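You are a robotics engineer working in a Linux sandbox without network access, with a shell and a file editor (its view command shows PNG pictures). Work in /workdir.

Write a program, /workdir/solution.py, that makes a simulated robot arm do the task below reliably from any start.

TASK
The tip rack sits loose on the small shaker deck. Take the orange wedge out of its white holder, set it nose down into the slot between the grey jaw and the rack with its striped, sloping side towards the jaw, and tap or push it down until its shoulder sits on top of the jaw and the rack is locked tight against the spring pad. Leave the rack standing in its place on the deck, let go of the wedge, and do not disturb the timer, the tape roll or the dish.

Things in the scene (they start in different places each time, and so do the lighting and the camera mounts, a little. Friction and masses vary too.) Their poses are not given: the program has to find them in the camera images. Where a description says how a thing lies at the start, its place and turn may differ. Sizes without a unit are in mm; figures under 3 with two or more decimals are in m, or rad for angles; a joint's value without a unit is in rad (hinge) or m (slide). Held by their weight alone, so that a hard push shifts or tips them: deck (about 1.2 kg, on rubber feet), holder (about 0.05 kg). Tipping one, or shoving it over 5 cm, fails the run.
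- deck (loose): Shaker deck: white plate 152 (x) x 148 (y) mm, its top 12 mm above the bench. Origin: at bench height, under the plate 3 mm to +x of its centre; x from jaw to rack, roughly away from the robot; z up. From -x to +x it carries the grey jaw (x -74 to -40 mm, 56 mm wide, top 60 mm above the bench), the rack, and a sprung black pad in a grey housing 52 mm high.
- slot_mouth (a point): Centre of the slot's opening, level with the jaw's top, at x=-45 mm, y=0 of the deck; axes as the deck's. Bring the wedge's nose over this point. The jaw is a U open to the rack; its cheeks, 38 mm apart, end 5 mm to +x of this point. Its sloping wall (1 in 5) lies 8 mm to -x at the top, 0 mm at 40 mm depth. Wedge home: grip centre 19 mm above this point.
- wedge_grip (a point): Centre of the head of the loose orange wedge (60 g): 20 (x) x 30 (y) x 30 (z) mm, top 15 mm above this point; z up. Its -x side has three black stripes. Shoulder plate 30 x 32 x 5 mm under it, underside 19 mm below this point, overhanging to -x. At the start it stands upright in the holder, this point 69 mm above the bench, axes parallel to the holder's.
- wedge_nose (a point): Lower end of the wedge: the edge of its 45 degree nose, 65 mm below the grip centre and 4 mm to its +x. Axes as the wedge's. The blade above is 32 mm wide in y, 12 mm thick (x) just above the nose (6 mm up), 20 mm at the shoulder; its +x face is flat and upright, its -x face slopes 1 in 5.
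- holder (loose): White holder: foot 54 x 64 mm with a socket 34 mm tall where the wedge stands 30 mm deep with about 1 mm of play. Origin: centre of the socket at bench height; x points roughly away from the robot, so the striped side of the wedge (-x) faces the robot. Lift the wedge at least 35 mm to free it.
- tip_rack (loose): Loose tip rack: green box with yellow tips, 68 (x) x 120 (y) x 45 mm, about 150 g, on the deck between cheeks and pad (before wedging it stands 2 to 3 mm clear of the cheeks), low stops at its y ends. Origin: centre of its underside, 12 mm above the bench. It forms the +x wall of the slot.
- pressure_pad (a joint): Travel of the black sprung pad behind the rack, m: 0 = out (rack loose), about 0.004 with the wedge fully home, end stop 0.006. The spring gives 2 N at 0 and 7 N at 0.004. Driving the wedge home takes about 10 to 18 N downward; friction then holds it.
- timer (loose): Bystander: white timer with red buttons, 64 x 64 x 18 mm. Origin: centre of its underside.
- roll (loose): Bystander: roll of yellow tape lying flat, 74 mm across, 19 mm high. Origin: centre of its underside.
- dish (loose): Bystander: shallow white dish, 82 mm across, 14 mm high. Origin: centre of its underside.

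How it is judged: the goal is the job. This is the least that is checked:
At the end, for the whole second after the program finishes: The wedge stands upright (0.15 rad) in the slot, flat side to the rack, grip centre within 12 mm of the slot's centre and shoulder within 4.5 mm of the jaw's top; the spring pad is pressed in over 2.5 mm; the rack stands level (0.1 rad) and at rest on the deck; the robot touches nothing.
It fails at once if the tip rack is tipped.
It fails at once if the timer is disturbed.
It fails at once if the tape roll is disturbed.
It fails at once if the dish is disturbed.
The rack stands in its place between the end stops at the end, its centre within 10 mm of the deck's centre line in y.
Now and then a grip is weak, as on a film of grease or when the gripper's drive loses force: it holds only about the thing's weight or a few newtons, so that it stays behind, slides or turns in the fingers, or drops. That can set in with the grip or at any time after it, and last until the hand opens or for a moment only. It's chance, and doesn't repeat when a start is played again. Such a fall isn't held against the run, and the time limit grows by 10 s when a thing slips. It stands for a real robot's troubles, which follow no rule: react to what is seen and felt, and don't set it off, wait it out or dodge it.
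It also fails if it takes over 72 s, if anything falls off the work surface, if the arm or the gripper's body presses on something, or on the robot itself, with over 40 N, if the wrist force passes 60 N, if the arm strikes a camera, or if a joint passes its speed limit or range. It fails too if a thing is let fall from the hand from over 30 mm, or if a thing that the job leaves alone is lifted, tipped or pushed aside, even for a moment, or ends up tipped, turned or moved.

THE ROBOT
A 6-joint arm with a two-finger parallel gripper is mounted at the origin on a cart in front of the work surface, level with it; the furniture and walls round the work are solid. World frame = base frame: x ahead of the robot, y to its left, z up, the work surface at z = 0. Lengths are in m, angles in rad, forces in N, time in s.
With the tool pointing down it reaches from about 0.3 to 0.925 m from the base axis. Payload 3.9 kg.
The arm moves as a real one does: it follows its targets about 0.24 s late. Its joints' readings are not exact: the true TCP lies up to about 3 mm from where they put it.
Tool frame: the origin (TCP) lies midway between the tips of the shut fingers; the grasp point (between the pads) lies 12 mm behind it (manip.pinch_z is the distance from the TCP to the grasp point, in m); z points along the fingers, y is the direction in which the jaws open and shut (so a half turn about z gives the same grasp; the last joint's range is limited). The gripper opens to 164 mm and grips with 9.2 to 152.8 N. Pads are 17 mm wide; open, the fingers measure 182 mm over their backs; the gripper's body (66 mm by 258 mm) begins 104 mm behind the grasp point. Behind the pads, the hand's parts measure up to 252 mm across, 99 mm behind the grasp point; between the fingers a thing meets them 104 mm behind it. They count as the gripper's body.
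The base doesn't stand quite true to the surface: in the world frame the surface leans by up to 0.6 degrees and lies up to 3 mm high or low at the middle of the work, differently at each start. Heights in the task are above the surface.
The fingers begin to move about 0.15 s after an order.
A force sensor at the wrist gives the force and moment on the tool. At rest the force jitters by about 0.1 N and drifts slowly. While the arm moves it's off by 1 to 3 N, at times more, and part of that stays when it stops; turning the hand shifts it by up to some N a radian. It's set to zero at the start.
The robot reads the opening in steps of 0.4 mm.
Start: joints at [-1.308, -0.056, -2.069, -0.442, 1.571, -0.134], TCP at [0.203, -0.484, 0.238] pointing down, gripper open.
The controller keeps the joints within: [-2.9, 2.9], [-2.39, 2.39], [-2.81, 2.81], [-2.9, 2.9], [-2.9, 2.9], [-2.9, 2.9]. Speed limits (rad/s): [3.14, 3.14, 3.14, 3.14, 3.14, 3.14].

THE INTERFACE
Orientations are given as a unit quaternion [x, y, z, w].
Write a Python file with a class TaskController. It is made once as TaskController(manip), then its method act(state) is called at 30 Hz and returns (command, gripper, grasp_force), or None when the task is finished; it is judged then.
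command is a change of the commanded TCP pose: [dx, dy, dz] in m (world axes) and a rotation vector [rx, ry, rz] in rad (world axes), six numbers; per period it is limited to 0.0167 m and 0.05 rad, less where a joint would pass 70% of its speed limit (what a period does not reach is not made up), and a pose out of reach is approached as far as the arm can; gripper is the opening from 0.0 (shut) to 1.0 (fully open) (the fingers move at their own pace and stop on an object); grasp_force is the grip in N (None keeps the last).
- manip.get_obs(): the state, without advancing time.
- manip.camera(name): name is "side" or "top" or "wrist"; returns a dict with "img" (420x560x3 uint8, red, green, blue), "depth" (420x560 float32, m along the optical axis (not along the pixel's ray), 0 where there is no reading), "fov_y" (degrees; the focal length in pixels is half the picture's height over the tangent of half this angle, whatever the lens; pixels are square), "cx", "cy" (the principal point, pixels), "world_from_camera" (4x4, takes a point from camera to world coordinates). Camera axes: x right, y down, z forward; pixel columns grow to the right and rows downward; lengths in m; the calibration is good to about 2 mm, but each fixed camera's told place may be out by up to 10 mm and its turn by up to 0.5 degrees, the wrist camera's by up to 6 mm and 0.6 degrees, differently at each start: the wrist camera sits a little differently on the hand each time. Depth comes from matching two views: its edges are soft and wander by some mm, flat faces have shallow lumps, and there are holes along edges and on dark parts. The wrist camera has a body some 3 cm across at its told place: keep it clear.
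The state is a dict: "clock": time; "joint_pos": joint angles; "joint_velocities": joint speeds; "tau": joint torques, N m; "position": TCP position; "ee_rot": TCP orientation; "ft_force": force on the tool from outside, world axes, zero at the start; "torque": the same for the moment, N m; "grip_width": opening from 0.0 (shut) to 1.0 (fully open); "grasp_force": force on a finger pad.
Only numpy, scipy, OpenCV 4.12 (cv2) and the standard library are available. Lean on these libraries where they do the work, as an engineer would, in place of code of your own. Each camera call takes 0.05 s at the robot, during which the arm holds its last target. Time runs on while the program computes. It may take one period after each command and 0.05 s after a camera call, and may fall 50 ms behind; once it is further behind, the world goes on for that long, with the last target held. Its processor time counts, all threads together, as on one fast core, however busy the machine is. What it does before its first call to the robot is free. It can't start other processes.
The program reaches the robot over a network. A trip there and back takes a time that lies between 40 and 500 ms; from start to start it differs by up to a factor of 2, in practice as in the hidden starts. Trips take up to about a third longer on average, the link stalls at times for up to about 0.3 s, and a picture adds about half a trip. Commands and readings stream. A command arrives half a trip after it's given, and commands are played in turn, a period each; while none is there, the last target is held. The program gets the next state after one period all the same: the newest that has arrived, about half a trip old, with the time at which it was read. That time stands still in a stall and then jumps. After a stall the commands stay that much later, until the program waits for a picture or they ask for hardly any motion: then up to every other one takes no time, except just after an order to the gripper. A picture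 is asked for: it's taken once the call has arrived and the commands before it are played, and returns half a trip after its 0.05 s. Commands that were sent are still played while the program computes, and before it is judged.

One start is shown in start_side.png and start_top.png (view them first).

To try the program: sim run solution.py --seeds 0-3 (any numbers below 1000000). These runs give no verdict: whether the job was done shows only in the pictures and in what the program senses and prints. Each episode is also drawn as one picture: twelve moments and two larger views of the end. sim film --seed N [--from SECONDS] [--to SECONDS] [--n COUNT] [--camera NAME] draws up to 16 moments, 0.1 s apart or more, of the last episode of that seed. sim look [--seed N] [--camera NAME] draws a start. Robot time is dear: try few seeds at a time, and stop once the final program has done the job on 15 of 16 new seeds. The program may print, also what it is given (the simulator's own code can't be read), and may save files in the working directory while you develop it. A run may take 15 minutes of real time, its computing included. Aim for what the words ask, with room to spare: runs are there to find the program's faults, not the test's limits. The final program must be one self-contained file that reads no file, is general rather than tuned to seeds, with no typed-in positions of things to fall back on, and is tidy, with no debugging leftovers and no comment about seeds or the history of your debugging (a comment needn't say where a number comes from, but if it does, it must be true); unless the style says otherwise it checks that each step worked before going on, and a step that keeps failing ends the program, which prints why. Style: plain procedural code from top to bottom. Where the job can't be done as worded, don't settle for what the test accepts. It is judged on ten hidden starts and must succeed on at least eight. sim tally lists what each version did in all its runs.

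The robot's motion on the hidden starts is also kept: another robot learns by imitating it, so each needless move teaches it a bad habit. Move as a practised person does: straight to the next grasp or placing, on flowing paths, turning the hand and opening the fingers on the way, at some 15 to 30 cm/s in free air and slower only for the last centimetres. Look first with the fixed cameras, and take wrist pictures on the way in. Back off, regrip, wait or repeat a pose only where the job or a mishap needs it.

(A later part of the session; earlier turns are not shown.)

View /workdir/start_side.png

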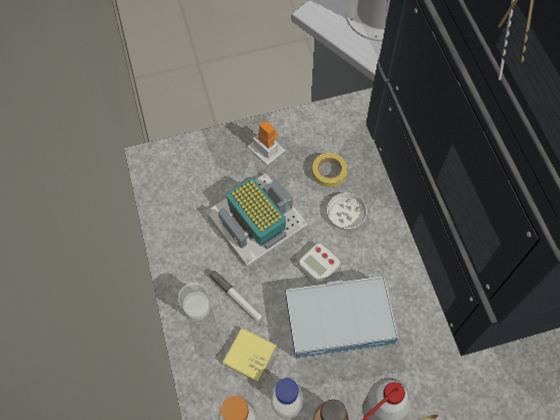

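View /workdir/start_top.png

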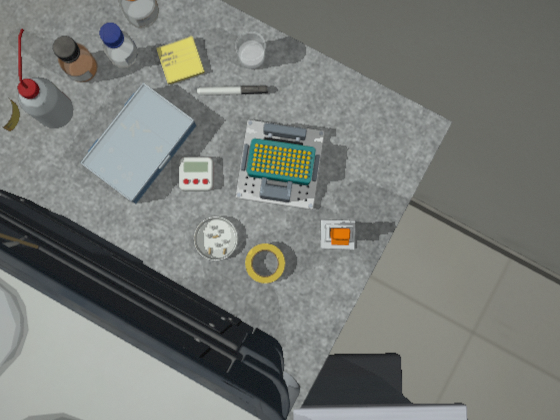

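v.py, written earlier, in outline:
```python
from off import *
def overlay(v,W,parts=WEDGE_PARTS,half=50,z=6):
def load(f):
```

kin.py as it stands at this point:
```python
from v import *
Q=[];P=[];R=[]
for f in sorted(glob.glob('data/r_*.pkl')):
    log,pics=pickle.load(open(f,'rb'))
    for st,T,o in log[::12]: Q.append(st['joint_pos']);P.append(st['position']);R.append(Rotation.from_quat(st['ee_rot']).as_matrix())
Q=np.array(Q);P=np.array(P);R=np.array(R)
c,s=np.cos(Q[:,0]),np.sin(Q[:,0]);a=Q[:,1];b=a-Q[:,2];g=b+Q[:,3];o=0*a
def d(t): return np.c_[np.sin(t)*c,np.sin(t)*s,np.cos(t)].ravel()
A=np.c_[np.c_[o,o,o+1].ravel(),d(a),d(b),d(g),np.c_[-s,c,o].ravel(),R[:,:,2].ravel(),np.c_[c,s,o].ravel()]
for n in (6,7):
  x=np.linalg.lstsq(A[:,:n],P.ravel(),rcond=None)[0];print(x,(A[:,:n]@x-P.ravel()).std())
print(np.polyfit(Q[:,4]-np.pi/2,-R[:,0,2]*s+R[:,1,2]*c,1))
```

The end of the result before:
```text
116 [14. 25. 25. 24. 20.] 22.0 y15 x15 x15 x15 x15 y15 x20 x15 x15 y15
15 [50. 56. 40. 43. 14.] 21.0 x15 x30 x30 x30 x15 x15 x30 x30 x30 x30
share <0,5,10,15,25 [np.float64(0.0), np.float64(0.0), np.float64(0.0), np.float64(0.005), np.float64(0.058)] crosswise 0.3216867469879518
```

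```bash
cd /workdir; for f in 15 20; do sed "s/^D=np.load/S.FAIR_CLEARANCE=$f*MM;D=np.load/" cl4.py > cl5.py; echo FAIR $f; python3 cl5.py; done; cat solution.py
```

```text
FAIR 15
116 [14. 17. 17. 34. 20.] 20.0 y15 x15 x15 x15 y15 y15 y15 x15 y10 y15
15 [50. 56. 40. 43. 14.] 21.0 x15 x30 x30 x30 x15 x15 x30 x30 x30 x30
151 [50. 64. 53. 69. 15.] 42.0 y0 x25 x25 x25 y0 y0 x25 x25 x25 y0
160 [21. 22. 22. 66. 12.] 29.0 y0 x30 x30 x30 y0 y0 x30 x30 y0 y0
166 [52. 71. 45. 57. 17.] 17.0 y0 x30 x30 x30 y0 y0 y0 x30 y0 y0
170 [47. 56. 51. 64. 12.] 40.0 y0 x30 x30 x30 y0 y0 x30 x30 x25 x25
171 [56. 67. 45. 53. 18.] 18.0 y0 x30 x30 x30 y0 y0 y0 x30 y0 y0
share <0,5,10,15,25 [np.float64(0.0), np.float64(0.0), np.float64(0.0), np.float64(0.019), np.float64(0.142)] crosswise 0.13012048192771083
FAIR 20
116 [14. 17. 17. 24. 20.] 20.0 y15 x15 x15 x15 x15 y15 x20 x15 y10 y15
15 [50. 56. 40. 43. 14.] 21.0 x15 x30 x30 x30 x15 x15 x30 x30 x30 x30
151 [50. 64. 53. 69. 15.] 42.0 y0 x25 x25 x25 y0 y0 x25 x25 x25 x20
166 [52. 71. 45. 57. 17.] 43.0 y0 x30 x30 x30 y0 y0 x30 x30 x25 y0
171 [56. 67. 45. 53. 18.] 18.0 y0 x30 x30 x30 y0 y0 y0 x30 y0 y0
share <0,5,10,15,25 [np.float64(0.0), np.float64(0.0), np.float64(0.0), np.float64(0.008), np.float64(0.11)] crosswise 0.19397590361445782
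"""Lock the tip rack on the shaker deck with the orange wedge.

The job is written top to bottom in job(). It and its steps are generators:
each value they yield is the motion command for one control period.
Poses are 4x4 matrices, in the world frame unless their name says otherwise.
"""
from types import SimpleNamespace

import cv2
import numpy as np
from scipy.optimize import least_squares
from scipy.spatial import ConvexHull
from scipy.spatial.transform import Rotation

cv2.setNumThreads(1)

MM = 1e-3
DT = 1 / 30
UP = np.array([0.0, 0.0, 1.0])

# Hand, in the tool frame.
FULL_OPENING = 164 * MM
BODY_FACE_X = 33 * MM
BODY_END_Z = -115.5 * MM
PAD_HALF_WIDTH = 8.5 * MM
PAD_EDGE_Z = -3.5 * MM
PINCH_Z = 11.5 * MM

# Arm, from the base out. The wrist centre lies WRIST_OFFSET to the left of the arm's plane.
SHOULDER_HEIGHT = 0.2735
UPPER_ARM = 0.423
FOREARM = 0.3556
WRIST_LINK = 0.2227
WRIST_OFFSET = 0.0702
TOOL_LENGTH = 0.3053

# Wedge, about its grip centre.
HEAD_SIZE = np.array([20, 30, 30]) * MM
HEAD_TOP = 15 * MM
GRIP_ABOVE_BENCH = 69 * MM

# Deck, about the slot's mouth.
SLOT_ABOVE_BENCH = 60 * MM
PLATE_Z = -48 * MM
PLATE_HOLES = np.array([(x, y) for x in (-19, -6) for y in (-58, -44, 44, 58)]) * MM
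RACK_SIZE = np.array([68, 120]) * MM
LOOSE_RACK_TOP = np.array([41, 0, -3]) * MM
HOME = np.array([0, 0, 19]) * MM
SLOPE = 1 / 5

# How the job is done.
OPENING = 56 * MM
GRIP_FORCE = 32.0
PINCH_ABOVE_GRIP = 4.5 * MM
ENTRY_X = -5.7 * MM
ENTRY_HEIGHT = 50 * MM
PRESS_SPEED = 0.05
SEATING_FORCE = 22.0
WANTED_CLEARANCE = 35 * MM
FAIR_CLEARANCE = 25 * MM
TRIES = 4

# Floor plan of the obstacles at the heights where the hand and the arm move.
MAP_HEIGHTS = (0.12, 0.75)
MAP_CELL = 5 * MM
MAP_EDGES = np.arange(-1.0, 1.2, MAP_CELL)


class StepFailed(Exception):
    """A step cannot be done; the message says why."""


# ---------------------------------------------------------------- geometry

def pose(position=(0, 0, 0), rotvec=(0, 0, 0)):
    T = np.eye(4)
    T[:3, :3] = cv2.Rodrigues(np.array(rotvec, float))[0]
    T[:3, 3] = position
    return T


def apply(T, points):
    return points @ T[:3, :3].T + T[:3, 3]


def shifted(T, offset):
    return pose(offset) @ T


def turn_between(A, B):
    """Rotation vector, in world axes, that takes pose A to pose B."""
    return Rotation.from_matrix(B[:3, :3] @ A[:3, :3].T).as_rotvec()


def heading(T):
    return np.arctan2(T[1, 0], T[0, 0])


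def prism(profile, width):
    """Corners of an x-z profile (mm) drawn out along y."""
    return np.array([(x, y, z) for x, z in profile for y in (-width / 2, width / 2)]) * MM


inv = np.linalg.inv
WEDGE_PARTS = [prism([(-10, 15), (10, 15), (10, -15), (-10, -15)], 30),              # head
               prism([(-18, -14), (12, -14), (12, -19), (-18, -19)], 32),            # shoulder
               prism([(-8, -19), (12, -19), (12, -59), (6, -65), (0, -59)], 32)]     # blade
WEDGE_FACES = [np.unique(ConvexHull(part).equations.round(6), axis=0) for part in WEDGE_PARTS]

# The robot's bulk: points on the hand (tool frame), spheres along the wrist link
# (back, left, radius) and points on the end of the elbow's motor (out, left).
HAND_POINTS = np.array([(x, y, z) for x in (-33, 33) for y in np.linspace(-129, 129, 13)
                        for z in (-110, -200)] + [(90, 0, -240)]) * MM
WRIST_SPHERES = np.array([(0, 0, 42), (50, 0, 33), (90, 0, 33), (130, 0, 33), (170, 3, 24),
                          (195, 3, 24), (220, 3, 24), (245, 3, 24), (223, -45, 48),
                          (223, -100, 48)]) * MM
ELBOW_POINTS = np.array([(50, 100), (50, 132), (25, 132), (0, 132), (-25, 132), (-50, 132)]) * MM


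def make_grip(turn, lean):
    """A way to hold the head: the hand turned about the upright, then leant (degrees).

    It gives the tool's pose in the wedge's frame, the level direction in which
    the camera's side of the hand faces, and the width between the pads.
    """
    turned = pose(PINCH_ABOVE_GRIP * UP, np.radians(turn) * UP)
    tool = turned @ pose(rotvec=(0, np.radians(lean), 0)) @ pose(-PINCH_Z * UP, (np.pi, 0, 0))
    return SimpleNamespace(tool=tool, front=turned[:3, 0], width=abs(tool[:3, 1]) @ HEAD_SIZE)


# In order of preference. The crosswise grips lean the arm to the right.
PLAIN_GRIPS = [make_grip(0, lean) for lean in (0, 5, -5, 10, -10, 15, 20)]
CROSSWISE_GRIPS = [make_grip(-90, lean) for lean in (15, 20, 25, 30)]


# -------------------------------------------------------------- perception

def take_picture(robot, name):
    """A picture with its camera pose and a world point for every pixel."""
    shot = robot.manip.camera(name)
    rows, cols = shot["depth"].shape
    view = SimpleNamespace(
        img=shot["img"], depth=shot["depth"], valid=shot["depth"] > 0,
        hsv=cv2.cvtColor(shot["img"], cv2.COLOR_RGB2HSV),
        focal=rows / 2 / np.tan(np.radians(shot["fov_y"]) / 2),
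        centre=np.array([shot["cx"], shot["cy"]]),
        camera=np.array(shot["world_from_camera"], float), tool=None)
    if name == "wrist" and robot.told_mount is not None:
        view.tool = view.camera @ inv(robot.told_mount)
        view.camera = view.tool @ robot.true_mount
    x = (np.arange(cols) - shot["cx"]) / view.focal * view.depth
    y = (np.arange(rows)[:, None] - shot["cy"]) / view.focal * view.depth
    view.points = cv2.transform(np.dstack([x, y, view.depth]).astype(np.float32), view.camera[:3])
    return view


def project(view, points):
    local = apply(inv(view.camera), points)
    return local[..., :2] / local[..., 2:] * view.focal + view.centre


def rays(view, pixels):
    flat = (pixels - view.centre) / view.focal
    return np.c_[flat, np.ones(len(flat))] @ view.camera[:3, :3].T


def on_level(view, pixels, height):
    """Where the rays through some pixels meet a level plane."""
    eye, ray = view.camera[:3, 3], rays(view, pixels)
    return eye + ray * (height - eye[2]) / ray[:, 2:]


def blobs(mask, min_area):
    _, labels, stats, _ = cv2.connectedComponentsWithStats(mask.astype(np.uint8))
    return [labels == i for i in range(1, len(stats)) if stats[i, cv2.CC_STAT_AREA] >= min_area]


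def green(view):
    red, grn, blue = cv2.split(cv2.blur(view.img, (3, 3)).astype(np.float32))
    return (grn > 1.2 * red + 5) & (grn > 0.88 * blue) & (blue > red)


def orange(view):
    """Orange pixels. Where bright light clips the red, they shade towards yellow."""
    mask = (cv2.inRange(view.hsv, (3, 115, 35), (20, 255, 255))
            | cv2.inRange(view.hsv, (3, 150, 160), (25, 255, 255)))
    return cv2.morphologyEx(mask, cv2.MORPH_OPEN, np.ones((3, 3), np.uint8)) > 0


def calibrate_wrist_camera(robot):
    """Find where the camera really sits from its view of the open hand."""
    view = take_picture(robot, "wrist")
    tool = tool_pose(robot.state)
    told = inv(tool) @ view.camera

    # The flat face of the gripper's body gives x and two of the turns.
    points = apply(inv(tool), view.points[::4, ::4][view.valid[::4, ::4]])
    face = points[(abs(points[:, 0] - BODY_FACE_X) < 9 * MM) & (points[:, 2] < BODY_END_Z - 20 * MM)]
    if len(face) < 200:
        raise StepFailed("the wrist camera does not see the hand")
    middle = face.mean(axis=0)
    normal = np.linalg.svd(face - middle, full_matrices=False)[2][2]
    mount = pose(rotvec=np.cross(normal * np.sign(normal[0]), (1, 0, 0))) @ told
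    mount[0, 3] += BODY_FACE_X - apply(mount @ inv(told), middle)[0]
    mount[1:3, 3] = told[1:3, 3]

    # The lower edges of the two dark pads give y and z.
    view.camera = mount
    width = opening(robot)
    grey = np.log(view.img.mean(axis=2) + 20)
    slopes = []
    for side in (-1, 1):
        col, row = project(view, np.array([3 * MM, side * width / 2, 0])).round().astype(int)
        step = -side * np.diff(grey[row - 3:row + 4, col - 24:col + 25].mean(axis=0))
        near = np.argmax(step[2:-2]) + np.arange(5)
        edge = col - 23.5 + np.average(near, weights=np.maximum(step[near], 1e-6))
        ray = rays(view, np.array([[edge, row]]))[0]
        slopes.append(ray[1] / ray[2])
    height = width / (slopes[1] - slopes[0])
    by_pads = np.array([-np.mean(slopes) * height, PAD_EDGE_Z - height])
    if np.linalg.norm(by_pads - told[1:3, 3]) < 12 * MM:
        mount[1:3, 3] = by_pads
    else:
        print("finger pads not made out: keeping the camera's told y and z")
    robot.told_mount, robot.true_mount = told, mount


def find_rack(view):
    """Pose of the middle of the green rack's top, axes as the deck's."""
    for blob in blobs(green(view), 500):
        hull = cv2.convexHull(cv2.findNonZero(blob.astype(np.uint8)))
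        inside = (cv2.fillConvexPoly(np.zeros(blob.shape, np.uint8), hull, 1) > 0) & view.valid
        if inside.sum() < 500:
            continue
        top = np.median(view.points[inside][:, 2])
        outline = on_level(view, hull[:, 0], top)[:, :2]
        centre, (a, b), angle = cv2.minAreaRect((outline / MM).astype(np.float32))
        if 55 < min(a, b) < 95 and 105 < max(a, b) < 145:
            yaw = np.radians(angle + (90 if a > b else 0))
            if np.dot(centre, (np.cos(yaw), np.sin(yaw))) < 0:
                yaw += np.pi
            middle = pose((centre[0] * MM, centre[1] * MM, top), yaw * UP)
            # The side faces turned to the camera widen the outline on that side.
            excess = np.maximum(np.sort([a, b]) * MM - RACK_SIZE, 0)
            eye = apply(inv(middle), view.camera[:3, 3])
            return middle @ pose((*(-np.sign(eye[:2]) * excess / 2), 0))
    return None


def find_wedge_roughly(view, slot):
    """Rough pose of the wedge standing in its holder, from a fixed camera."""
    found = []
    for blob in blobs(orange(view) & view.valid, 100):
        height = np.percentile(view.points[blob][:, 2], 85)
        outline = on_level(view, np.argwhere(blob)[:, ::-1], height - 8 * MM)[:, :2]
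        centre, size, angle = cv2.minAreaRect((outline / MM).astype(np.float32))
        from_slot = np.linalg.norm(np.array(centre) * MM - slot[:2, 3])
        beside_deck = 65 * MM < from_slot < 0.35
        if beside_deck and -10 * MM < height - slot[2, 3] < 45 * MM and 18 < min(size) <= max(size) < 65:
            yaw = np.radians((angle + 45) % 90 - 45)
            found.append(pose((centre[0] * MM, centre[1] * MM, GRIP_ABOVE_BENCH), yaw * UP))
    return min(found, key=lambda T: np.linalg.norm(T[:3, 3] - slot[:3, 3]), default=None)


def map_obstacles(view, work_point):
    """Floor plan holding each place's distance from the walls and tall furniture."""
    heights = view.points[..., 2]
    tall = view.points[view.valid & (heights > MAP_HEIGHTS[0]) & (heights < MAP_HEIGHTS[1])]
    counts = np.histogram2d(tall[:, 0], tall[:, 1], bins=(MAP_EDGES, MAP_EDGES))[0]
    # An upright face piles points into its cells; stray points off its edges do not.
    solid = (counts >= 6).astype(np.uint8)

    # Furniture goes on out of sight behind its face.
    work_cell = (work_point[1::-1] - MAP_EDGES[0]) / MAP_CELL
    for blob in blobs(cv2.dilate(solid, np.ones((5, 5), np.uint8)), 200):
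        cells = cv2.findNonZero(solid & blob)
        centre, (a, b), angle = cv2.minAreaRect(cells)
        if max(a, b) * MAP_CELL > 0.2:
            angle = np.radians(angle + (90 if a > b else 0))
            inwards = np.array([np.cos(angle), np.sin(angle)])
            inwards *= np.sign(inwards @ (centre - work_cell)) * 0.3 / MAP_CELL
            outline = cv2.convexHull(np.vstack([cells, cells + inwards]).astype(np.int32))
            cv2.fillConvexPoly(solid, outline, 1)
    return cv2.distanceTransform(1 - solid, cv2.DIST_L2, 5) * MAP_CELL


def wedge_pixels(view, near, reach):
    """Outline pixels and surface points of the orange patch nearest to a point."""
    best = None
    for blob in blobs(orange(view), 350):
        core = (cv2.erode(blob.astype(np.uint8), np.ones((5, 5), np.uint8)) > 0) & view.valid
        if core.sum() > 60:
            distance = np.linalg.norm(np.median(view.points[core], axis=0) - near)
            if distance < reach:
                reach, best = distance, (blob, core)
    if best is None:
        return None
    blob, core = best
    contours, _ = cv2.findContours(blob.astype(np.uint8), cv2.RETR_EXTERNAL, cv2.CHAIN_APPROX_NONE)
    outline = max(contours, key=len)[::2, 0]
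    # Leave out the outline where the hand, which is much nearer, cuts off the view.
    nearest = cv2.erode(np.where(view.valid, view.depth, np.float32(9)), np.ones((9, 9), np.uint8))
    clear = nearest[outline[:, 1], outline[:, 0]] > np.median(view.depth[core]) - 45 * MM
    if clear.sum() < 15:
        return None
    surface = view.points[core].astype(float)
    return outline[clear].astype(float), surface[::len(surface) // 100 + 1]


def fit_wedge(view, pixels, guess, freedom, blade_sunk):
    """Fit the wedge's shape to its outline and surface points.

    freedom is how far the pose may stray from the guess along (m) and about
    (rad) the wedge's own axes. With blade_sunk the outline may end anywhere on
    the blade. Returns the pose and the mean misfit.
    """
    outline, surface = pixels
    freedom = np.array(freedom, float)
    pixel_size = np.linalg.norm(guess[:3, 3] - view.camera[:3, 3]) / view.focal
    corners = np.vstack(WEDGE_PARTS)
    cuts = np.cumsum([len(part) for part in WEDGE_PARTS])[:-1]

    def posed(x):
        return guess @ pose(x[:3] * freedom[:3], x[3:] * freedom[3:])

    def residuals(x):
        T = posed(x)
        off_outline = []
        for flat in np.split(project(view, apply(T, corners)), cuts):
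            hull = flat[cv2.convexHull(flat.astype(np.float32), returnPoints=False)[:, 0]]
            along = np.roll(hull, -1, axis=0) - hull
            out = along[:, ::-1] * (1, -1) / np.hypot(*along.T)[:, None]
            off_outline.append((outline @ out.T - (hull * out).sum(axis=1)).max(axis=1) + 0.5)
        if blade_sunk:
            off_outline[-1] = np.maximum(off_outline[-1], 0)
< truncated lines 352-475 >
... * min(0.8, corner / (np.linalg.norm(p - knot) + 1e-9))
                for p in (before, after))
        path.append((1 - t) ** 2 * a + 2 * t * (1 - t) * knot + t ** 2 * b)
    path = np.vstack(path + [knots[-1:]])
    arc = np.r_[0, np.cumsum(np.linalg.norm(np.diff(path, axis=0), axis=1))]
    length = arc[-1] + 1e-6
    turn = turn_between(start, goal)

    def poses_at(distances):
        share = np.interp(distances / length, turn_span, (0, 1))[:, None]
        poses = np.tile(np.eye(4), (len(distances), 1, 1))
        turned = Rotation.from_rotvec(turn * share ** 2 * (3 - 2 * share))
        poses[:, :3, :3] = turned.as_matrix() @ start[:3, :3]
        poses[:, :3, 3] = np.transpose([np.interp(distances, arc, axis) for axis in path.T])
        return poses

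    return length, poses_at


def glide(robot, goal, speed, via=(), turn_span=(0, 1), corner=35 * MM, end_speed=0.0):
    """Follow a route from the commanded pose, easing in and out."""
    length, poses_at = route(robot.target, goal, via, turn_span, corner)
    angle = np.linalg.norm(turn_between(robot.target, goal))
    speed = min(speed, 0.75 * np.ptp(turn_span) * length / (angle + 1e-6))
    accel = 3 * speed
    distances, v = [0.0], 0.0
    while distances[-1] < length:
        left = length - distances[-1]
        v = min(v + accel * DT, speed, np.sqrt(end_speed ** 2 + 1.5 * accel * left))
        distances.append(distances[-1] + v * DT)
    for target in poses_at(np.array(distances[1:])):
        yield command(robot, target)


def brake(robot, change):
    """Come smoothly to rest from the motion of the last command."""
    for share in (0.8, 0.6, 0.4, 0.2):
        yield command(robot, shifted(robot.target, share * change[:3]))


def wait_for(condition, seconds):
    """Hold still until a condition is met; returns whether it was."""
    for _ in range(round(seconds / DT)):
        if condition():
            return True
        yield np.zeros(6)
    return condition()


# ---------------------------------------------------------------- planning

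def clearance(obstacles, tools):
    """Least distance from the hand, wrist and elbow to a tall obstacle, over some tool poses."""
    tools = np.asarray(tools)
    hand = HAND_POINTS @ tools[:, :3, :3].transpose(0, 2, 1) + tools[:, None, :3, 3]
    axis = tools[:, :3, 2]
    wrist = tools[:, :3, 3] - TOOL_LENGTH * axis
    base_angle = (np.arctan2(wrist[:, 1], wrist[:, 0])
                  - np.arcsin(WRIST_OFFSET / np.hypot(wrist[:, 0], wrist[:, 1])))
    out = np.c_[np.cos(base_angle), np.sin(base_angle), np.zeros(len(tools))]
    left = np.cross(UP, out)
    back = np.cross(left, axis)
    back /= np.linalg.norm(back, axis=1, keepdims=True)
    spheres = wrist[:, None] + WRIST_SPHERES[:, :2] @ np.stack([back, left], axis=1)

    joint4 = wrist + WRIST_LINK * back
    ahead, above = (joint4 * out).sum(axis=1), joint4[:, 2] - SHOULDER_HEIGHT
    span = np.hypot(ahead, above)
    bend = np.arccos(np.clip((UPPER_ARM ** 2 + span ** 2 - FOREARM ** 2) / (2 * UPPER_ARM * span), -1, 1))
    elbow = out * UPPER_ARM * np.sin(np.arctan2(ahead, above) - bend)[:, None]
    motor = elbow[:, None] + ELBOW_POINTS @ np.stack([out, left], axis=1)

    def distance(points):
        cells = ((points[..., :2] - MAP_EDGES[0]) / MAP_CELL).astype(int).clip(0, len(obstacles) - 1)
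        return obstacles[cells[..., 0], cells[..., 1]]

    return min(distance(hand).min(), (distance(spheres) - WRIST_SPHERES[:, 2]).min(),
               distance(motor).min())


def over_wedge(wedge, grip):
    """Tool pose from which the wedge is looked at and approached.

    With a plain grip the hand stops short, on the side it comes from, as the
    wedge's place is known only roughly yet.
    """
    short = pose((0, -20 * MM * grip.front[0], 0))
    return wedge @ short @ grip.tool @ pose((-12 * MM, 0, -72 * MM))


def before_slot(slot, grip):
    """Tool pose with the held wedge clear of the jaw and the deck in the camera's view."""
    return slot @ pose(90 * MM * UP - 13 * MM * grip.front) @ grip.tool


def over_slot(slot, height):
    """Wedge pose on the way in, with the shoulder a given height above the jaw.

    It lies a little towards the jaw, so that the wedge rides on the slope.
    """
    x = np.clip(HOME[0] - SLOPE * height, ENTRY_X, HOME[0]) - 0.5 * MM
    return slot @ pose((x, 0, HOME[2] + height))


def first_clear(options, room_for):
    """The first option with the wanted clearance, or else with about the most."""
    rooms = np.array([room_for(option) for option in options])
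    if rooms.max() <= 0:
        raise StepFailed("there is no room for the arm between the furniture")
    return options[np.argmax(rooms >= min(WANTED_CLEARANCE, rooms.max() - 2 * MM))]


def choose_grip(obstacles, wedge, slot):
    """The plainest grip that keeps the hand and the arm clear all through the job."""
    def room_for(grip):
        length, poses_at = route(shifted(wedge @ grip.tool, 90 * MM * UP), before_slot(slot, grip))
        return clearance(obstacles, [over_wedge(wedge, grip), wedge @ grip.tool,
                                     *poses_at(np.linspace(0, length, 8)),
                                     over_slot(slot, 0) @ grip.tool])

    if max(map(room_for, PLAIN_GRIPS)) >= FAIR_CLEARANCE:
        return first_clear(PLAIN_GRIPS, room_for)
    return first_clear(PLAIN_GRIPS + CROSSWISE_GRIPS, room_for)


def choose_way_in(obstacles, start, goal):
    """Via point for the flight to the wedge: on the straight line, or swung outwards."""
    on_line = 0.3 * start[:3, 3] + 0.7 * goal[:3, 3]
    outwards = np.r_[on_line[:2], 0] / np.linalg.norm(on_line[:2])

    def room_for(via):
        length, poses_at = route(start, goal, [via], (0, 0.9), corner=1.0)
        return clearance(obstacles, poses_at(np.linspace(0, length, 40)))

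    return first_clear([on_line + swing * outwards for swing in (0, 0.04, 0.08, 0.12)], room_for)


# ------------------------------------------------------------------- steps

def survey(robot):
    """Rough poses of the slot and the wedge, and the floor plan, from a fixed camera."""
    for name in ("top", "side"):
        view = take_picture(robot, name)
        rack = find_rack(view)
        if rack is None:
            continue
        slot = rack @ pose(-LOOSE_RACK_TOP)
        wedge = find_wedge_roughly(view, slot)
        if wedge is not None:
            slot[2, 3] = SLOT_ABOVE_BENCH
            return slot, wedge, map_obstacles(view, slot[:3, 3])
    raise StepFailed("the fixed cameras do not show the rack and the wedge")


def look(robot, find, complaint, view=None):
    """Try find() on a wrist picture, and on fresh ones for as long as it finds nothing."""
    for _ in range(TRIES):
        found = find(view or take_picture(robot, "wrist"))
        if found is not None:
            return found
        view = None
        yield from hold(0.2)
    raise StepFailed(complaint)


def look_at_deck(robot):
    """A wrist picture, and the poses of the slot and the rack in it."""
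    def find(view):
        rack = find_rack(view)
        slot = None if rack is None else find_slot(view, rack)
        return None if slot is None else (view, slot, rack)

    return (yield from look(robot, find, "the wrist camera does not show the deck"))


def holding(robot):
    return abs(opening(robot) - robot.grip.width) < 4 * MM


def let_go(robot):
    robot.opening = OPENING
    if not (yield from wait_for(lambda: opening(robot) > robot.grip.width + 3 * MM, 2.5)):
        raise StepFailed("the fingers do not open")


def grasp(robot, wedge):
    """Come down round the wedge's head and shut the fingers; returns whether it is held."""
    goal = pose(wedge[:3, 3], heading(wedge) * UP) @ robot.grip.tool
    yield from glide(robot, goal, 0.17, via=[apply(goal, -35 * MM * UP)], turn_span=(0, 0.7))
    robot.opening = 0.0
    yield from wait_for(lambda: opening(robot) < robot.grip.width + 2 * MM, 2.0)
    return holding(robot)


def carry(robot, slot):
    """Lift the wedge out of the holder and bring it over; returns whether it is still held."""
    goal = before_slot(slot, robot.grip)
    lifted = np.r_[robot.target[:2, 3], goal[2, 3] + 10 * MM]
    for change in glide(robot, goal, 0.2, via=[lifted], turn_span=(0.4, 1)):
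        yield change
        if not holding(robot):
            yield from brake(robot, change)
            return False
    return True


def press_home(robot, slot, wedge_from_tool, height, rest_force, gripped):
    """Push the wedge down the jaw's slope until its shoulder bears on the jaw.

    The readings come late, so the force is bounded by how far the command may
    lead the measured height. Sideways the hand gives way to the slot.
    """
    home_z = (over_slot(slot, 0) @ wedge_from_tool)[2, 3]
    sidestep = np.zeros(3)
    speed, stalled = PRESS_SPEED, 0.0
    while stalled < 1.0:
        force = (robot.state["ft_force"] - rest_force) @ slot[:3, :3]
        reached = robot.state["position"][2] - home_z
        if force[2] > SEATING_FORCE or reached < -3.5 * MM or (gripped and not holding(robot)):
            return
        lead = 3.8 * MM + 0.5 * max(reached - 1 * MM, 0)
        room = max(height - (reached - lead), 0)
        speed = min(PRESS_SPEED, speed + 0.2 * DT, room / 0.15)
        height -= speed * DT
        stalled = stalled + DT if speed < 1 * MM else 0.0
        side_load = force[:2] - np.clip(force[:2], -2.5, 2.5)
        sidestep[:2] = np.clip(sidestep[:2] + 0.2 * MM * side_load * DT, -3 * MM, 3 * MM)
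        yield command(robot, over_slot(slot, height) @ pose(sidestep) @ wedge_from_tool)


def insert(robot, obstacles):
    """See how the wedge sits in the fingers, set it into the slot and press it home."""
    view, slot, _ = yield from look_at_deck(robot)
    if not holding(robot):
        return slot
    wedge_from_tool = yield from look(robot, lambda view: find_held_wedge(view, robot.grip),
                                      "the wedge cannot be made out in the fingers", view)
    entry = over_slot(slot, ENTRY_HEIGHT) @ wedge_from_tool
    turned = np.linalg.norm(turn_between(robot.grip.tool, wedge_from_tool)) > 0.15
    if turned and clearance(obstacles, [entry]) <= 0:
        raise StepFailed("the wedge has turned too far in the fingers for the arm to set it in")

    rest_force = robot.state["ft_force"].copy()
    yield from glide(robot, entry, 0.1, via=[entry[:3, 3] + 12 * MM * UP], turn_span=(0, 0.8),
                     end_speed=PRESS_SPEED)
    yield from press_home(robot, slot, wedge_from_tool, ENTRY_HEIGHT, rest_force, gripped=True)
    return slot


def push_from_above(robot, slot, gap):
    """Drive a wedge that stands proud home with the shut fingertips."""
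    robot.opening = 0.0
    if not (yield from wait_for(lambda: opening(robot) < 15 * MM, 2.0)):
        raise StepFailed("the fingers do not shut")
    rest_force = robot.state["ft_force"].copy()
    wedge_from_tool = robot.grip.tool.copy()
    wedge_from_tool[2, 3] = HEAD_TOP + PAD_HALF_WIDTH * abs(wedge_from_tool[2, 0])
    height = gap + 8 * MM
    start = over_slot(slot, height) @ wedge_from_tool
    yield from glide(robot, start, 0.1, via=[start[:3, 3] + 10 * MM * UP], end_speed=0.03)
    yield from press_home(robot, slot, wedge_from_tool, height, rest_force, gripped=False)


def withdraw(robot, slot):
    """Rise clear of the wedge, to where the wrist camera sees the whole deck."""
    away = before_slot(slot @ pose(8 * MM * UP - 6 * MM * robot.grip.front), robot.grip)
    rise = min(45 * MM, max(away[2, 3] - robot.target[2, 3], 0))
    yield from glide(robot, away, 0.18, via=[robot.target[:3, 3] + rise * UP], turn_span=(0.4, 1))


# --------------------------------------------------------------------- job

def job(robot):
    rough_slot, rough_wedge, obstacles = survey(robot)
    calibrate_wrist_camera(robot)
    robot.grip = choose_grip(obstacles, rough_wedge, rough_slot)

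    # Fly in over the wedge.
    robot.opening = OPENING
    hover = over_wedge(rough_wedge, robot.grip)
    via = choose_way_in(obstacles, robot.target, hover)
    yield from glide(robot, hover, 0.28, via=[via], turn_span=(0, 0.9), corner=1.0)

    # Take it out of the holder and bring it to the slot.
    for _ in range(TRIES):
        wedge = yield from look(robot, lambda view: find_standing_wedge(view, rough_wedge),
                                "the wedge is not seen standing in its holder")
        # The fixed camera's error is much the same at the deck as at the holder.
        slot = shifted(rough_slot, wedge[:3, 3] - rough_wedge[:3, 3])
        if (yield from grasp(robot, wedge)) and (yield from carry(robot, slot)):
            break
        print("the wedge slipped from the fingers: looking for it in the holder")
        yield from let_go(robot)
        yield from glide(robot, over_wedge(wedge, robot.grip), 0.2)
    else:
        raise StepFailed("the wedge keeps slipping from the fingers")

    # Press it home and let go.
    slot = yield from insert(robot, obstacles)
    yield from let_go(robot)

    # Check the result, and push on if the wedge stands proud.
    for _ in range(TRIES):
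        yield from withdraw(robot, slot)
        view, slot, rack = yield from look_at_deck(robot)
        wedge = yield from look(robot, lambda view: find_standing_wedge(view, over_slot(slot, 0)),
                                "the wedge is not seen standing in the slot", view)
        dx, dy, gap = (inv(slot) @ wedge)[:3, 3] - HOME
        rack_x, rack_y = (inv(slot) @ rack)[:2, 3] - LOOSE_RACK_TOP[:2]
        print(f"shoulder {gap / MM:.1f} mm above the jaw, wedge {np.hypot(dx, dy) / MM:.1f} mm off "
              f"centre; rack {rack_x / MM:.1f} mm towards the pad, {rack_y / MM:.1f} mm to the side")
        if np.hypot(dx, dy) > 12 * MM or abs(rack_y) > 10 * MM:
            raise StepFailed("the wedge or the rack is out of place")
        if gap < 1.5 * MM:
            if rack_x < 3 * MM:
                raise StepFailed("the wedge is down but the rack is not pressed against the pad")
            print("done: the wedge is home and the rack is locked")
            return
        yield from push_from_above(robot, slot, gap)
    raise StepFailed("the wedge does not go home")


class TaskController:
    def __init__(self, manip):
        self.robot = SimpleNamespace(manip=manip, state=None, target=None, opening=FULL_OPENING,
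                                     grip=None, told_mount=None, true_mount=None)
        self.steps = job(self.robot)

    def act(self, state):
        robot = self.robot
        robot.state = state
        if robot.target is None:
            robot.target = tool_pose(state)
        try:
            change = next(self.steps, None)
        except StepFailed as reason:
            print("stopped:", reason)
            return None
        if change is None:
            return None
        return change, robot.opening / FULL_OPENING, GRIP_FORCE
```

```bash
cd /workdir; python3 - <<'E'
s=open('solution.py').read()
def rep(a,b):
    global s
    assert s.count(a)==1,a
    s=s.replace(a,b)
def between(a,b,new):
    global s
    i=s.index(a);j=s.index(b,i);s=s[:i]+new+s[j:]
rep("FAIR_CLEARANCE = 25","FAIR_CLEARANCE = 20")
rep('''and the floor plan, from a fixed camera."""
    for name in ("top", "side"):
        view = take_picture(robot, name)
''','''and the floor plan, from the fixed cameras."""
    top = take_picture(robot, "top")
    for name in ("top", "side"):
        view = top if name == "top" else take_picture(robot, name)
''')
rep("map_obstacles(view, slot[:3, 3])","map_obstacles(top, slot[:3, 3])")
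rep("def insert(robot, obstacles):","def insert(robot, view, slot, obstacles):")
rep('''    view, slot, _ = yield from look_at_deck(robot)
    if not holding(robot):
        return slot
''','')
rep("gripped=True)\n    return slot\n","gripped=True)\n")
rep('''(yield from carry(robot, slot)):
            break
''','''(yield from carry(robot, slot)):
            view, slot, _ = yield from look_at_deck(robot)
            if holding(robot):
                yield from insert(robot, view, slot, obstacles)
                break
            if find_standing_wedge(view, over_slot(slot, 0)) is not None:
                print("the wedge slipped from the fingers into the slot")
                break
''')
rep('''
    # Press it home and let go.
    slot = yield from insert(robot, obstacles)
    yield from let_go(robot)
''','''    yield from let_go(robot)
''')
rep("# Take it out of the holder and bring it to the slot.","# Take it out of the holder, press it into the slot and let go.")
open('solution.py','w').write(s)
E
cat solution.py tail.py > dev.py; sim run dev.py --seeds 116,129,170,143 | grep -v drawn
cat > mq.py <<'E'
import sys
from v import *
for f in sorted(glob.glob('data/r_*.pkl'))[-int(sys.argv[1]):]:
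    r,V,n,log=load(f);t=np.array([x[0]['clock'] for x in log]);P=np.array([x[0]['position'] for x in log]);F=np.array([x[0]['ft_force'] for x in log])
    tt=np.arange(0,t[-1],.2);p=np.array([np.interp(tt,t,P[:,i]) for i in range(3)]).T;print(f[-10:],'cm/s',*(np.linalg.norm(np.diff(p,axis=0),axis=1)*500).round().astype(int))
    print('   |F|',*np.interp(tt,t,np.linalg.norm(F,axis=1)).round().astype(int))
    a,b=V(2),V(n-1);A,B=find_slot(a,find_rack(a)),find_slot(b,find_rack(b));print('   deck moved',(inv(A)@B)[:3,3]/MM)
    s,w,fp=survey(r);W=find_standing_wedge(V(1),w);i=np.argmax([x[0]['grasp_force']>20 for x in log]);T0=tool_pose(log[i][0])
    nose=np.array([apply(inv(W)@tool_pose(x[0])@inv(T0)@W,np.array([0,0,-.065])) for x in log[i:i+50]])-(0,0,-.065)
    print('   nose lateral at lift 30,56,66:',[round(1e3*np.interp(h,np.maximum.accumulate(nose[:,2]),np.hypot(*nose[:,:2].T)),1) for h in (.03,.056,.066)])
E
python3 mq.py 4
```

```text
seed 116: ran (12.72 s, 0.15 s of it while the program computed)
  peaks (forces smoothed over 0.04 s; joint_speed as a share of its limit): {'wrist_N': 33.47, 'joint_speed': 0.24}
  printed:
    grip [1. 0. 0.] 15.0 room [25, 32, 26]
    misfit 0.65; misfit 0.68; held (array([ 0.2099, -0.4524,  0.9402]), array([ 0.    ,  0.009 , -0.0006]))
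    misfit 0.59; shoulder -0.2 mm above the jaw, wedge 2.9 mm off centre; rack 5.3 mm towards the pad, 0.7 mm to the side
    done: the wedge is home and the rack is locked
    data/r_1799218946892.pkl
seed 129: ran (15.59 s)
  peaks (forces smoothed over 0.04 s; joint_speed as a share of its limit): {'wrist_N': 26.13, 'joint_speed': 0.27}
  printed:
    grip [1. 0. 0.] -5.0 room [27, 62, 31]
    misfit 0.53; the wedge slipped from the fingers: looking for it in the holder
    misfit 0.52; misfit 0.58; held (array([-0.4682, -0.2611,  1.8259]), array([-0.0002,  0.0147,  0.0004]))
    misfit 0.51; shoulder -0.3 mm above the jaw, wedge 0.8 mm off centre; rack 4.9 mm towards the pad, 1.2 mm to the side
    done: the wedge is home and the rack is locked
    data/r_1799218965651.pkl
seed 170: ran (12.49 s, 0.26 s of it while the program computed)
  peaks (forces smoothed over 0.04 s; joint_speed as a share of its limit): {'wrist_N': 34.74, 'joint_speed': 0.19}
  printed:
    grip [ 0. -1.  0.] 25.0 room [72, 57, 35]
    misfit 0.58; misfit 0.85; held (array([ 0.4249, -1.1777,  1.1864]), array([-0.0008,  0.0008,  0.    ]))
    misfit 0.51; shoulder -1.0 mm above the jaw, wedge 0.9 mm off centre; rack 5.0 mm towards the pad, -0.7 mm to the side
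    done: the wedge is home and the rack is locked
    data/r_1799218949800.pkl
seed 143: ran (11.88 s, 0.25 s of it while the program computed)
  peaks (forces smoothed over 0.04 s; joint_speed as a share of its limit): {'wrist_N': 27.15, 'joint_speed': 0.24}
  printed:
    grip [1. 0. 0.] 20.0 room [22, 50, 41]
    misfit 0.75; misfit 0.56; held (array([ 0.3046, -0.0537,  1.7306]), array([-0.0002,  0.0037, -0.0004]))
    misfit 0.58; shoulder -0.8 mm above the jaw, wedge 2.8 mm off centre; rack 6.2 mm towards the pad, 1.1 mm to the side
    done: the wedge is home and the rack is locked
    data/r_1799218946388.pkl
4 run
946388.pkl cm/s 0 0 0 3 14 23 25 26 26 26 26 26 25 25 25 25 16 9 2 7 14 12 5 1 0 7 16 17 17 19 19 12 6 2 5 6 5 5 4 3 2 2 1 1 1 0 0 1 1 3 12
   |F| 0 0 0 0 1 2 2 3 1 2 1 1 2 1 1 1 2 1 1 2 2 1 0 1 5 1 2 2 2 3 1 1 1 1 1 1 1 1 3 5 5 6 6 5 5 9 17 25 1 0 2 1
   deck moved [-2.0397  0.8378  0.2265]
   nose lateral at lift 30,56,66: [np.float64(1.0), np.float64(2.0), np.float64(6.2)]
946892.pkl cm/s 0 0 0 0 3 16 25 28 28 28 28 28 28 28 28 28 24 17 5 3 10 14 9 3 0 1 7 16 15 7 16 19 18 15 15 3 2 5 5 5 5 4 3 2 2 1 1 1 0 0 0 2 0 4 13
   |F| 0 0 0 0 0 2 2 1 1 3 2 2 1 1 1 1 2 1 1 1 2 1 1 1 0 8 2 2 2 1 2 1 2 1 1 1 1 1 1 2 1 2 2 5 6 7 7 8 9 14 28 34 1 1 1 1
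   deck moved [-1.6011  0.6703 -0.366 ]
   nose lateral at lift 30,56,66: [np.float64(1.5), np.float64(5.0), np.float64(6.3)]
949800.pkl cm/s 0 0 0 0 7 20 26 27 28 28 28 28 28 28 28 22 16 4 3 11 13 8 2 0 0 5 15 17 17 19 19 8 8 1 1 6 6 5 5 5 3 3 2 1 1 1 1 0 0 0 2 0 5 13
   |F| 0 0 0 0 1 3 1 3 2 1 1 2 1 1 1 2 2 1 1 2 2 1 1 1 5 2 2 2 2 1 2 2 1 1 0 1 1 1 1 1 2 4 4 5 5 5 6 5 19 32 11 0 1 1 2
   deck moved [-0.0888 -0.0745  0.262 ]
   nose lateral at lift 30,56,66: [np.float64(1.2), np.float64(2.4), np.float64(6.6)]
965651.pkl cm/s 0 0 0 4 15 22 23 24 24 24 24 24 24 24 24 24 21 15 7 3 9 14 10 3 1 1 7 16 16 7 2 0 4 9 4 2 10 14 10 3 0 1 9 17 17 18 19 17 11 3 3 5 5 5 5 4 3 2 1 1 1 0 0 0 0 1 1 1 9
   |F| 0 0 0 0 2 1 2 1 2 3 1 1 0 1 1 1 2 2 2 1 1 2 2 2 0 6 2 1 2 3 1 1 1 1 1 1 1 1 2 2 1 6 2 1 2 2 1 1 2 1 1 1 1 1 1 2 3 3 4 4 4 5 10 14 23 26 1 1 2 1
   deck moved [-0.2633 -0.6428 -0.4775]
   nose lateral at lift 30,56,66: [np.float64(1.1), np.float64(2.0), np.float64(6.2)]
```

```bash
cd /workdir; python3 - <<'E'
s=open('solution.py').read()
a="turn_span=(0, 0.7))\n    robot.opening = 0.0"
assert a in s
s=s.replace(a,"turn_span=(0, 0.7))\n    yield from hold(0.1)  # the arm runs behind its commands\n    robot.opening = 0.0")
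open('solution.py','w').write(s)
E
sed -n 350,478p solution.py; awk 'length>105' solution.py; for n in $(grep -oE '^[A-Z_]+ =' solution.py | tr -d ' ='); do [ $(grep -cw $n solution.py) -lt 2 ] && echo unused $n; done; sim run solution.py --seeds 1000-1007 | grep -v drawn
```

```text
        fits.append(fit_wedge(view, pixels, start, freedom, blade_sunk))
        if fits[-1][1] < 0.95 * MM:
            break
    wedge, misfit = min(fits, key=lambda fit: fit[1])
    return wedge if misfit < 1.4 * MM else None


def find_standing_wedge(view, guess):
    """Exact pose of the wedge standing in its holder or in the slot."""
    pixels = wedge_pixels(view, guess[:3, 3], 50 * MM)
    if pixels is None:
        return None
    surface = pixels[1]
    top = surface[surface[:, 2] > np.percentile(surface[:, 2], 85) - 2 * MM]
    centre = top.mean(axis=0) - HEAD_TOP * UP
    starts = [pose(centre, yaw * UP) for yaw in (heading(guess), 0.6, -0.6)]
    wedge = best_fit(view, pixels, starts, (0.01, 0.01, 0.01, 0.002, 0.004, 0.3), blade_sunk=True)
    upright = wedge is not None and wedge[2, 2] > np.cos(0.25) and wedge[0, 0] > 0
    return wedge if upright else None


def find_held_wedge(view, grip):
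    """Pose of the tool in the wedge's frame, as the wedge now sits in the fingers."""
    guess = view.tool @ inv(grip.tool)
    pixels = wedge_pixels(view, guess[:3, 3], 50 * MM)
    if pixels is None:
        return None
    # Between the pads it can only slide along them and turn about the closing axis.
    closing = abs(grip.tool[:3, 1]) > 0.5
    freedom = np.r_[np.where(closing, 0.001, 0.008), np.where(closing, 0.005, 0.002)]
    starts = [guess @ pose(-slide * UP, turn * closing)
              for turn in (0, 0.35, -0.35) for slide in (0, 14 * MM)]
    wedge = best_fit(view, pixels, starts, freedom, blade_sunk=False)
    return None if wedge is None else inv(wedge) @ view.tool


def find_slot(view, rack):
    """Exact pose of the slot's mouth, from the black holes either side of the jaw."""
    guess = rack @ pose(-LOOSE_RACK_TOP)
    value = view.hsv[..., 2]
    around = cv2.morphologyEx(value, cv2.MORPH_CLOSE, np.ones((9, 9), np.uint8))
    _, _, stats, centres = cv2.connectedComponentsWithStats((value < 0.6 * around).astype(np.uint8))
    round_spot = (stats[:, 4] >= 4) & (stats[:, 4] < 45) & (abs(stats[:, 2] - stats[:, 3]) <= 2)
    spots = centres[round_spot]

    local = apply(inv(guess), view.points[::2, ::2][view.valid[::2, ::2]])
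    plate = local[np.all(abs(np.c_[local[:, 0], abs(local[:, 1]), local[:, 2]]
                             - (-22 * MM, 51 * MM, PLATE_Z)) < (9 * MM, 14 * MM, 10 * MM), axis=1)]
    if len(plate) < 30 or len(spots) < 3:
        return None
    plate_height = guess[2, 3] + np.median(plate[:, 2])
    seen = apply(inv(guess), on_level(view, spots, plate_height))[:, :2]

    # Every near pairing of a spot and a hole proposes a shift; the best supported wins.
    shifts = (seen[:, None] - PLATE_HOLES).reshape(-1, 2)
    close = np.flatnonzero(np.all(abs(shifts + (2 * MM, 0)) < (7 * MM, 12 * MM), axis=1))
    if len(close) < 3:
        return None
    agree = np.linalg.norm(shifts[close, None] - shifts[close], axis=2) < 5 * MM
    spot, hole = np.divmod(close[agree[np.argmax(agree.sum(axis=1))]], len(PLATE_HOLES))
    if len(spot) < 3:
        return None
    holes, seen = PLATE_HOLES[hole], seen[spot]

    # Holes on both sides of the jaw refine the heading that the rack gave.
    found = np.eye(4)
    if np.ptp(holes[:, 1]) > 80 * MM:
        M, _ = cv2.estimateAffinePartial2D(holes / MM, seen / MM, ransacReprojThreshold=1.0)
        if M is not None:
            found = pose(rotvec=heading(M) * UP)
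    shifts = seen - holes @ found[:2, :2].T
    found[:2, 3] = np.median(shifts, axis=0)
    found[2, 3] = plate_height - PLATE_Z - guess[2, 3]
    matched = np.linalg.norm(shifts - found[:2, 3], axis=1) < 1.2 * MM
    return guess @ found if matched.sum() >= 3 else None


# ------------------------------------------------------------------ motion

def tool_pose(state):
    return pose(state["position"], Rotation.from_quat(state["ee_rot"]).as_rotvec())


def opening(robot):
    return robot.state["grip_width"] * FULL_OPENING


def command(robot, target):
    """The command that moves the commanded pose to a nearby target."""
    change = np.r_[target[:3, 3] - robot.target[:3, 3], turn_between(robot.target, target)]
    robot.target = target
    return change


def hold(seconds):
    for _ in range(round(seconds / DT)):
        yield np.zeros(6)


def route(start, goal, via=(), turn_span=(0, 1), corner=35 * MM):
    """A smooth path between two poses that rounds the corners at the via points.

    The hand turns during turn_span, given as shares of the path's length.
    Returns the length and a function from an array of distances to poses.
    """
    knots = np.array([start[:3, 3], *via, goal[:3, 3]])
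    path = [knots[:1]]
    t = np.linspace(0, 1, 24)[:, None]
    for before, knot, after in zip(knots, knots[1:], knots[2:]):
        a, b = (knot + (p - knot) * min(0.8, corner / (np.linalg.norm(p - knot) + 1e-9))
                for p in (before, after))
        path.append((1 - t) ** 2 * a + 2 * t * (1 - t) * knot + t ** 2 * b)
    path = np.vstack(path + [knots[-1:]])
    arc = np.r_[0, np.cumsum(np.linalg.norm(np.diff(path, axis=0), axis=1))]
    length = arc[-1] + 1e-6
    turn = turn_between(start, goal)

    def poses_at(distances):
        share = np.interp(distances / length, turn_span, (0, 1))[:, None]
        poses = np.tile(np.eye(4), (len(distances), 1, 1))
        turned = Rotation.from_rotvec(turn * share ** 2 * (3 - 2 * share))
        poses[:, :3, :3] = turned.as_matrix() @ start[:3, :3]
        poses[:, :3, 3] = np.transpose([np.interp(distances, arc, axis) for axis in path.T])
        return poses

    return length, poses_at


def glide(robot, goal, speed, via=(), turn_span=(0, 1), corner=35 * MM, end_speed=0.0):
    bend = np.arccos(np.clip((UPPER_ARM ** 2 + span ** 2 - FOREARM ** 2) / (2 * UPPER_ARM * span), -1, 1))
seed 1000: ran (12.29 s, 0.12 s of it while the program computed)
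  peaks (forces smoothed over 0.04 s; joint_speed as a share of its limit): {'wrist_N': 26.04, 'joint_speed': 0.29}
  printed:
    shoulder -1.3 mm above the jaw, wedge 0.4 mm off centre; rack 4.8 mm towards the pad, -4.1 mm to the side
    done: the wedge is home and the rack is locked
seed 1001: ran (16.22 s, 0.17 s of it while the program computed)
  peaks (forces smoothed over 0.04 s; joint_speed as a share of its limit): {'wrist_N': 29.74, 'joint_speed': 0.24}
  printed:
    the wedge slipped from the fingers: looking for it in the holder
    shoulder -0.7 mm above the jaw, wedge 1.9 mm off centre; rack 5.5 mm towards the pad, -0.9 mm to the side
    done: the wedge is home and the rack is locked
seed 1002: ran (11.49 s, 0.09 s of it while the program computed)
  peaks (forces smoothed over 0.04 s; joint_speed as a share of its limit): {'wrist_N': 27.77, 'joint_speed': 0.23}
  printed:
    shoulder -0.4 mm above the jaw, wedge 2.5 mm off centre; rack 4.9 mm towards the pad, 0.8 mm to the side
    done: the wedge is home and the rack is locked
seed 1003: ran (15.87 s, 0.27 s of it while the program computed)
  peaks (forces smoothed over 0.04 s; joint_speed as a share of its limit): {'wrist_N': 32.26, 'joint_speed': 0.28}
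  printed:
    the wedge slipped from the fingers: looking for it in the holder
    shoulder 0.1 mm above the jaw, wedge 1.0 mm off centre; rack 5.1 mm towards the pad, -1.0 mm to the side
    done: the wedge is home and the rack is locked
seed 1004: ran (11.46 s)
  peaks (forces smoothed over 0.04 s; joint_speed as a share of its limit): {'wrist_N': 28.1, 'joint_speed': 0.22}
  printed:
    shoulder -0.2 mm above the jaw, wedge 0.5 mm off centre; rack 4.4 mm towards the pad, 1.5 mm to the side
    done: the wedge is home and the rack is locked
seed 1005: ran (11.75 s, 0.3 s of it while the program computed)
  peaks (forces smoothed over 0.04 s; joint_speed as a share of its limit): {'wrist_N': 30.19, 'joint_speed': 0.29}
  printed:
    shoulder -0.3 mm above the jaw, wedge 2.0 mm off centre; rack 5.8 mm towards the pad, 1.6 mm to the side
    done: the wedge is home and the rack is locked
seed 1006: ran (11.66 s)
  peaks (forces smoothed over 0.04 s; joint_speed as a share of its limit): {'wrist_N': 28.44, 'joint_speed': 0.25}
  printed:
    shoulder -0.1 mm above the jaw, wedge 0.9 mm off centre; rack 5.2 mm towards the pad, -0.7 mm to the side
    done: the wedge is home and the rack is locked
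seed 1007: ran (12.85 s, 0.05 s of it while the program computed)
  peaks (forces smoothed over 0.04 s; joint_speed as a share of its limit): {'wrist_N': 26.79, 'joint_speed': 0.26}
  printed:
    shoulder -0.7 mm above the jaw, wedge 0.9 mm off centre; rack 5.0 mm towards the pad, -1.0 mm to the side
    done: the wedge is home and the rack is locked
8 run
```

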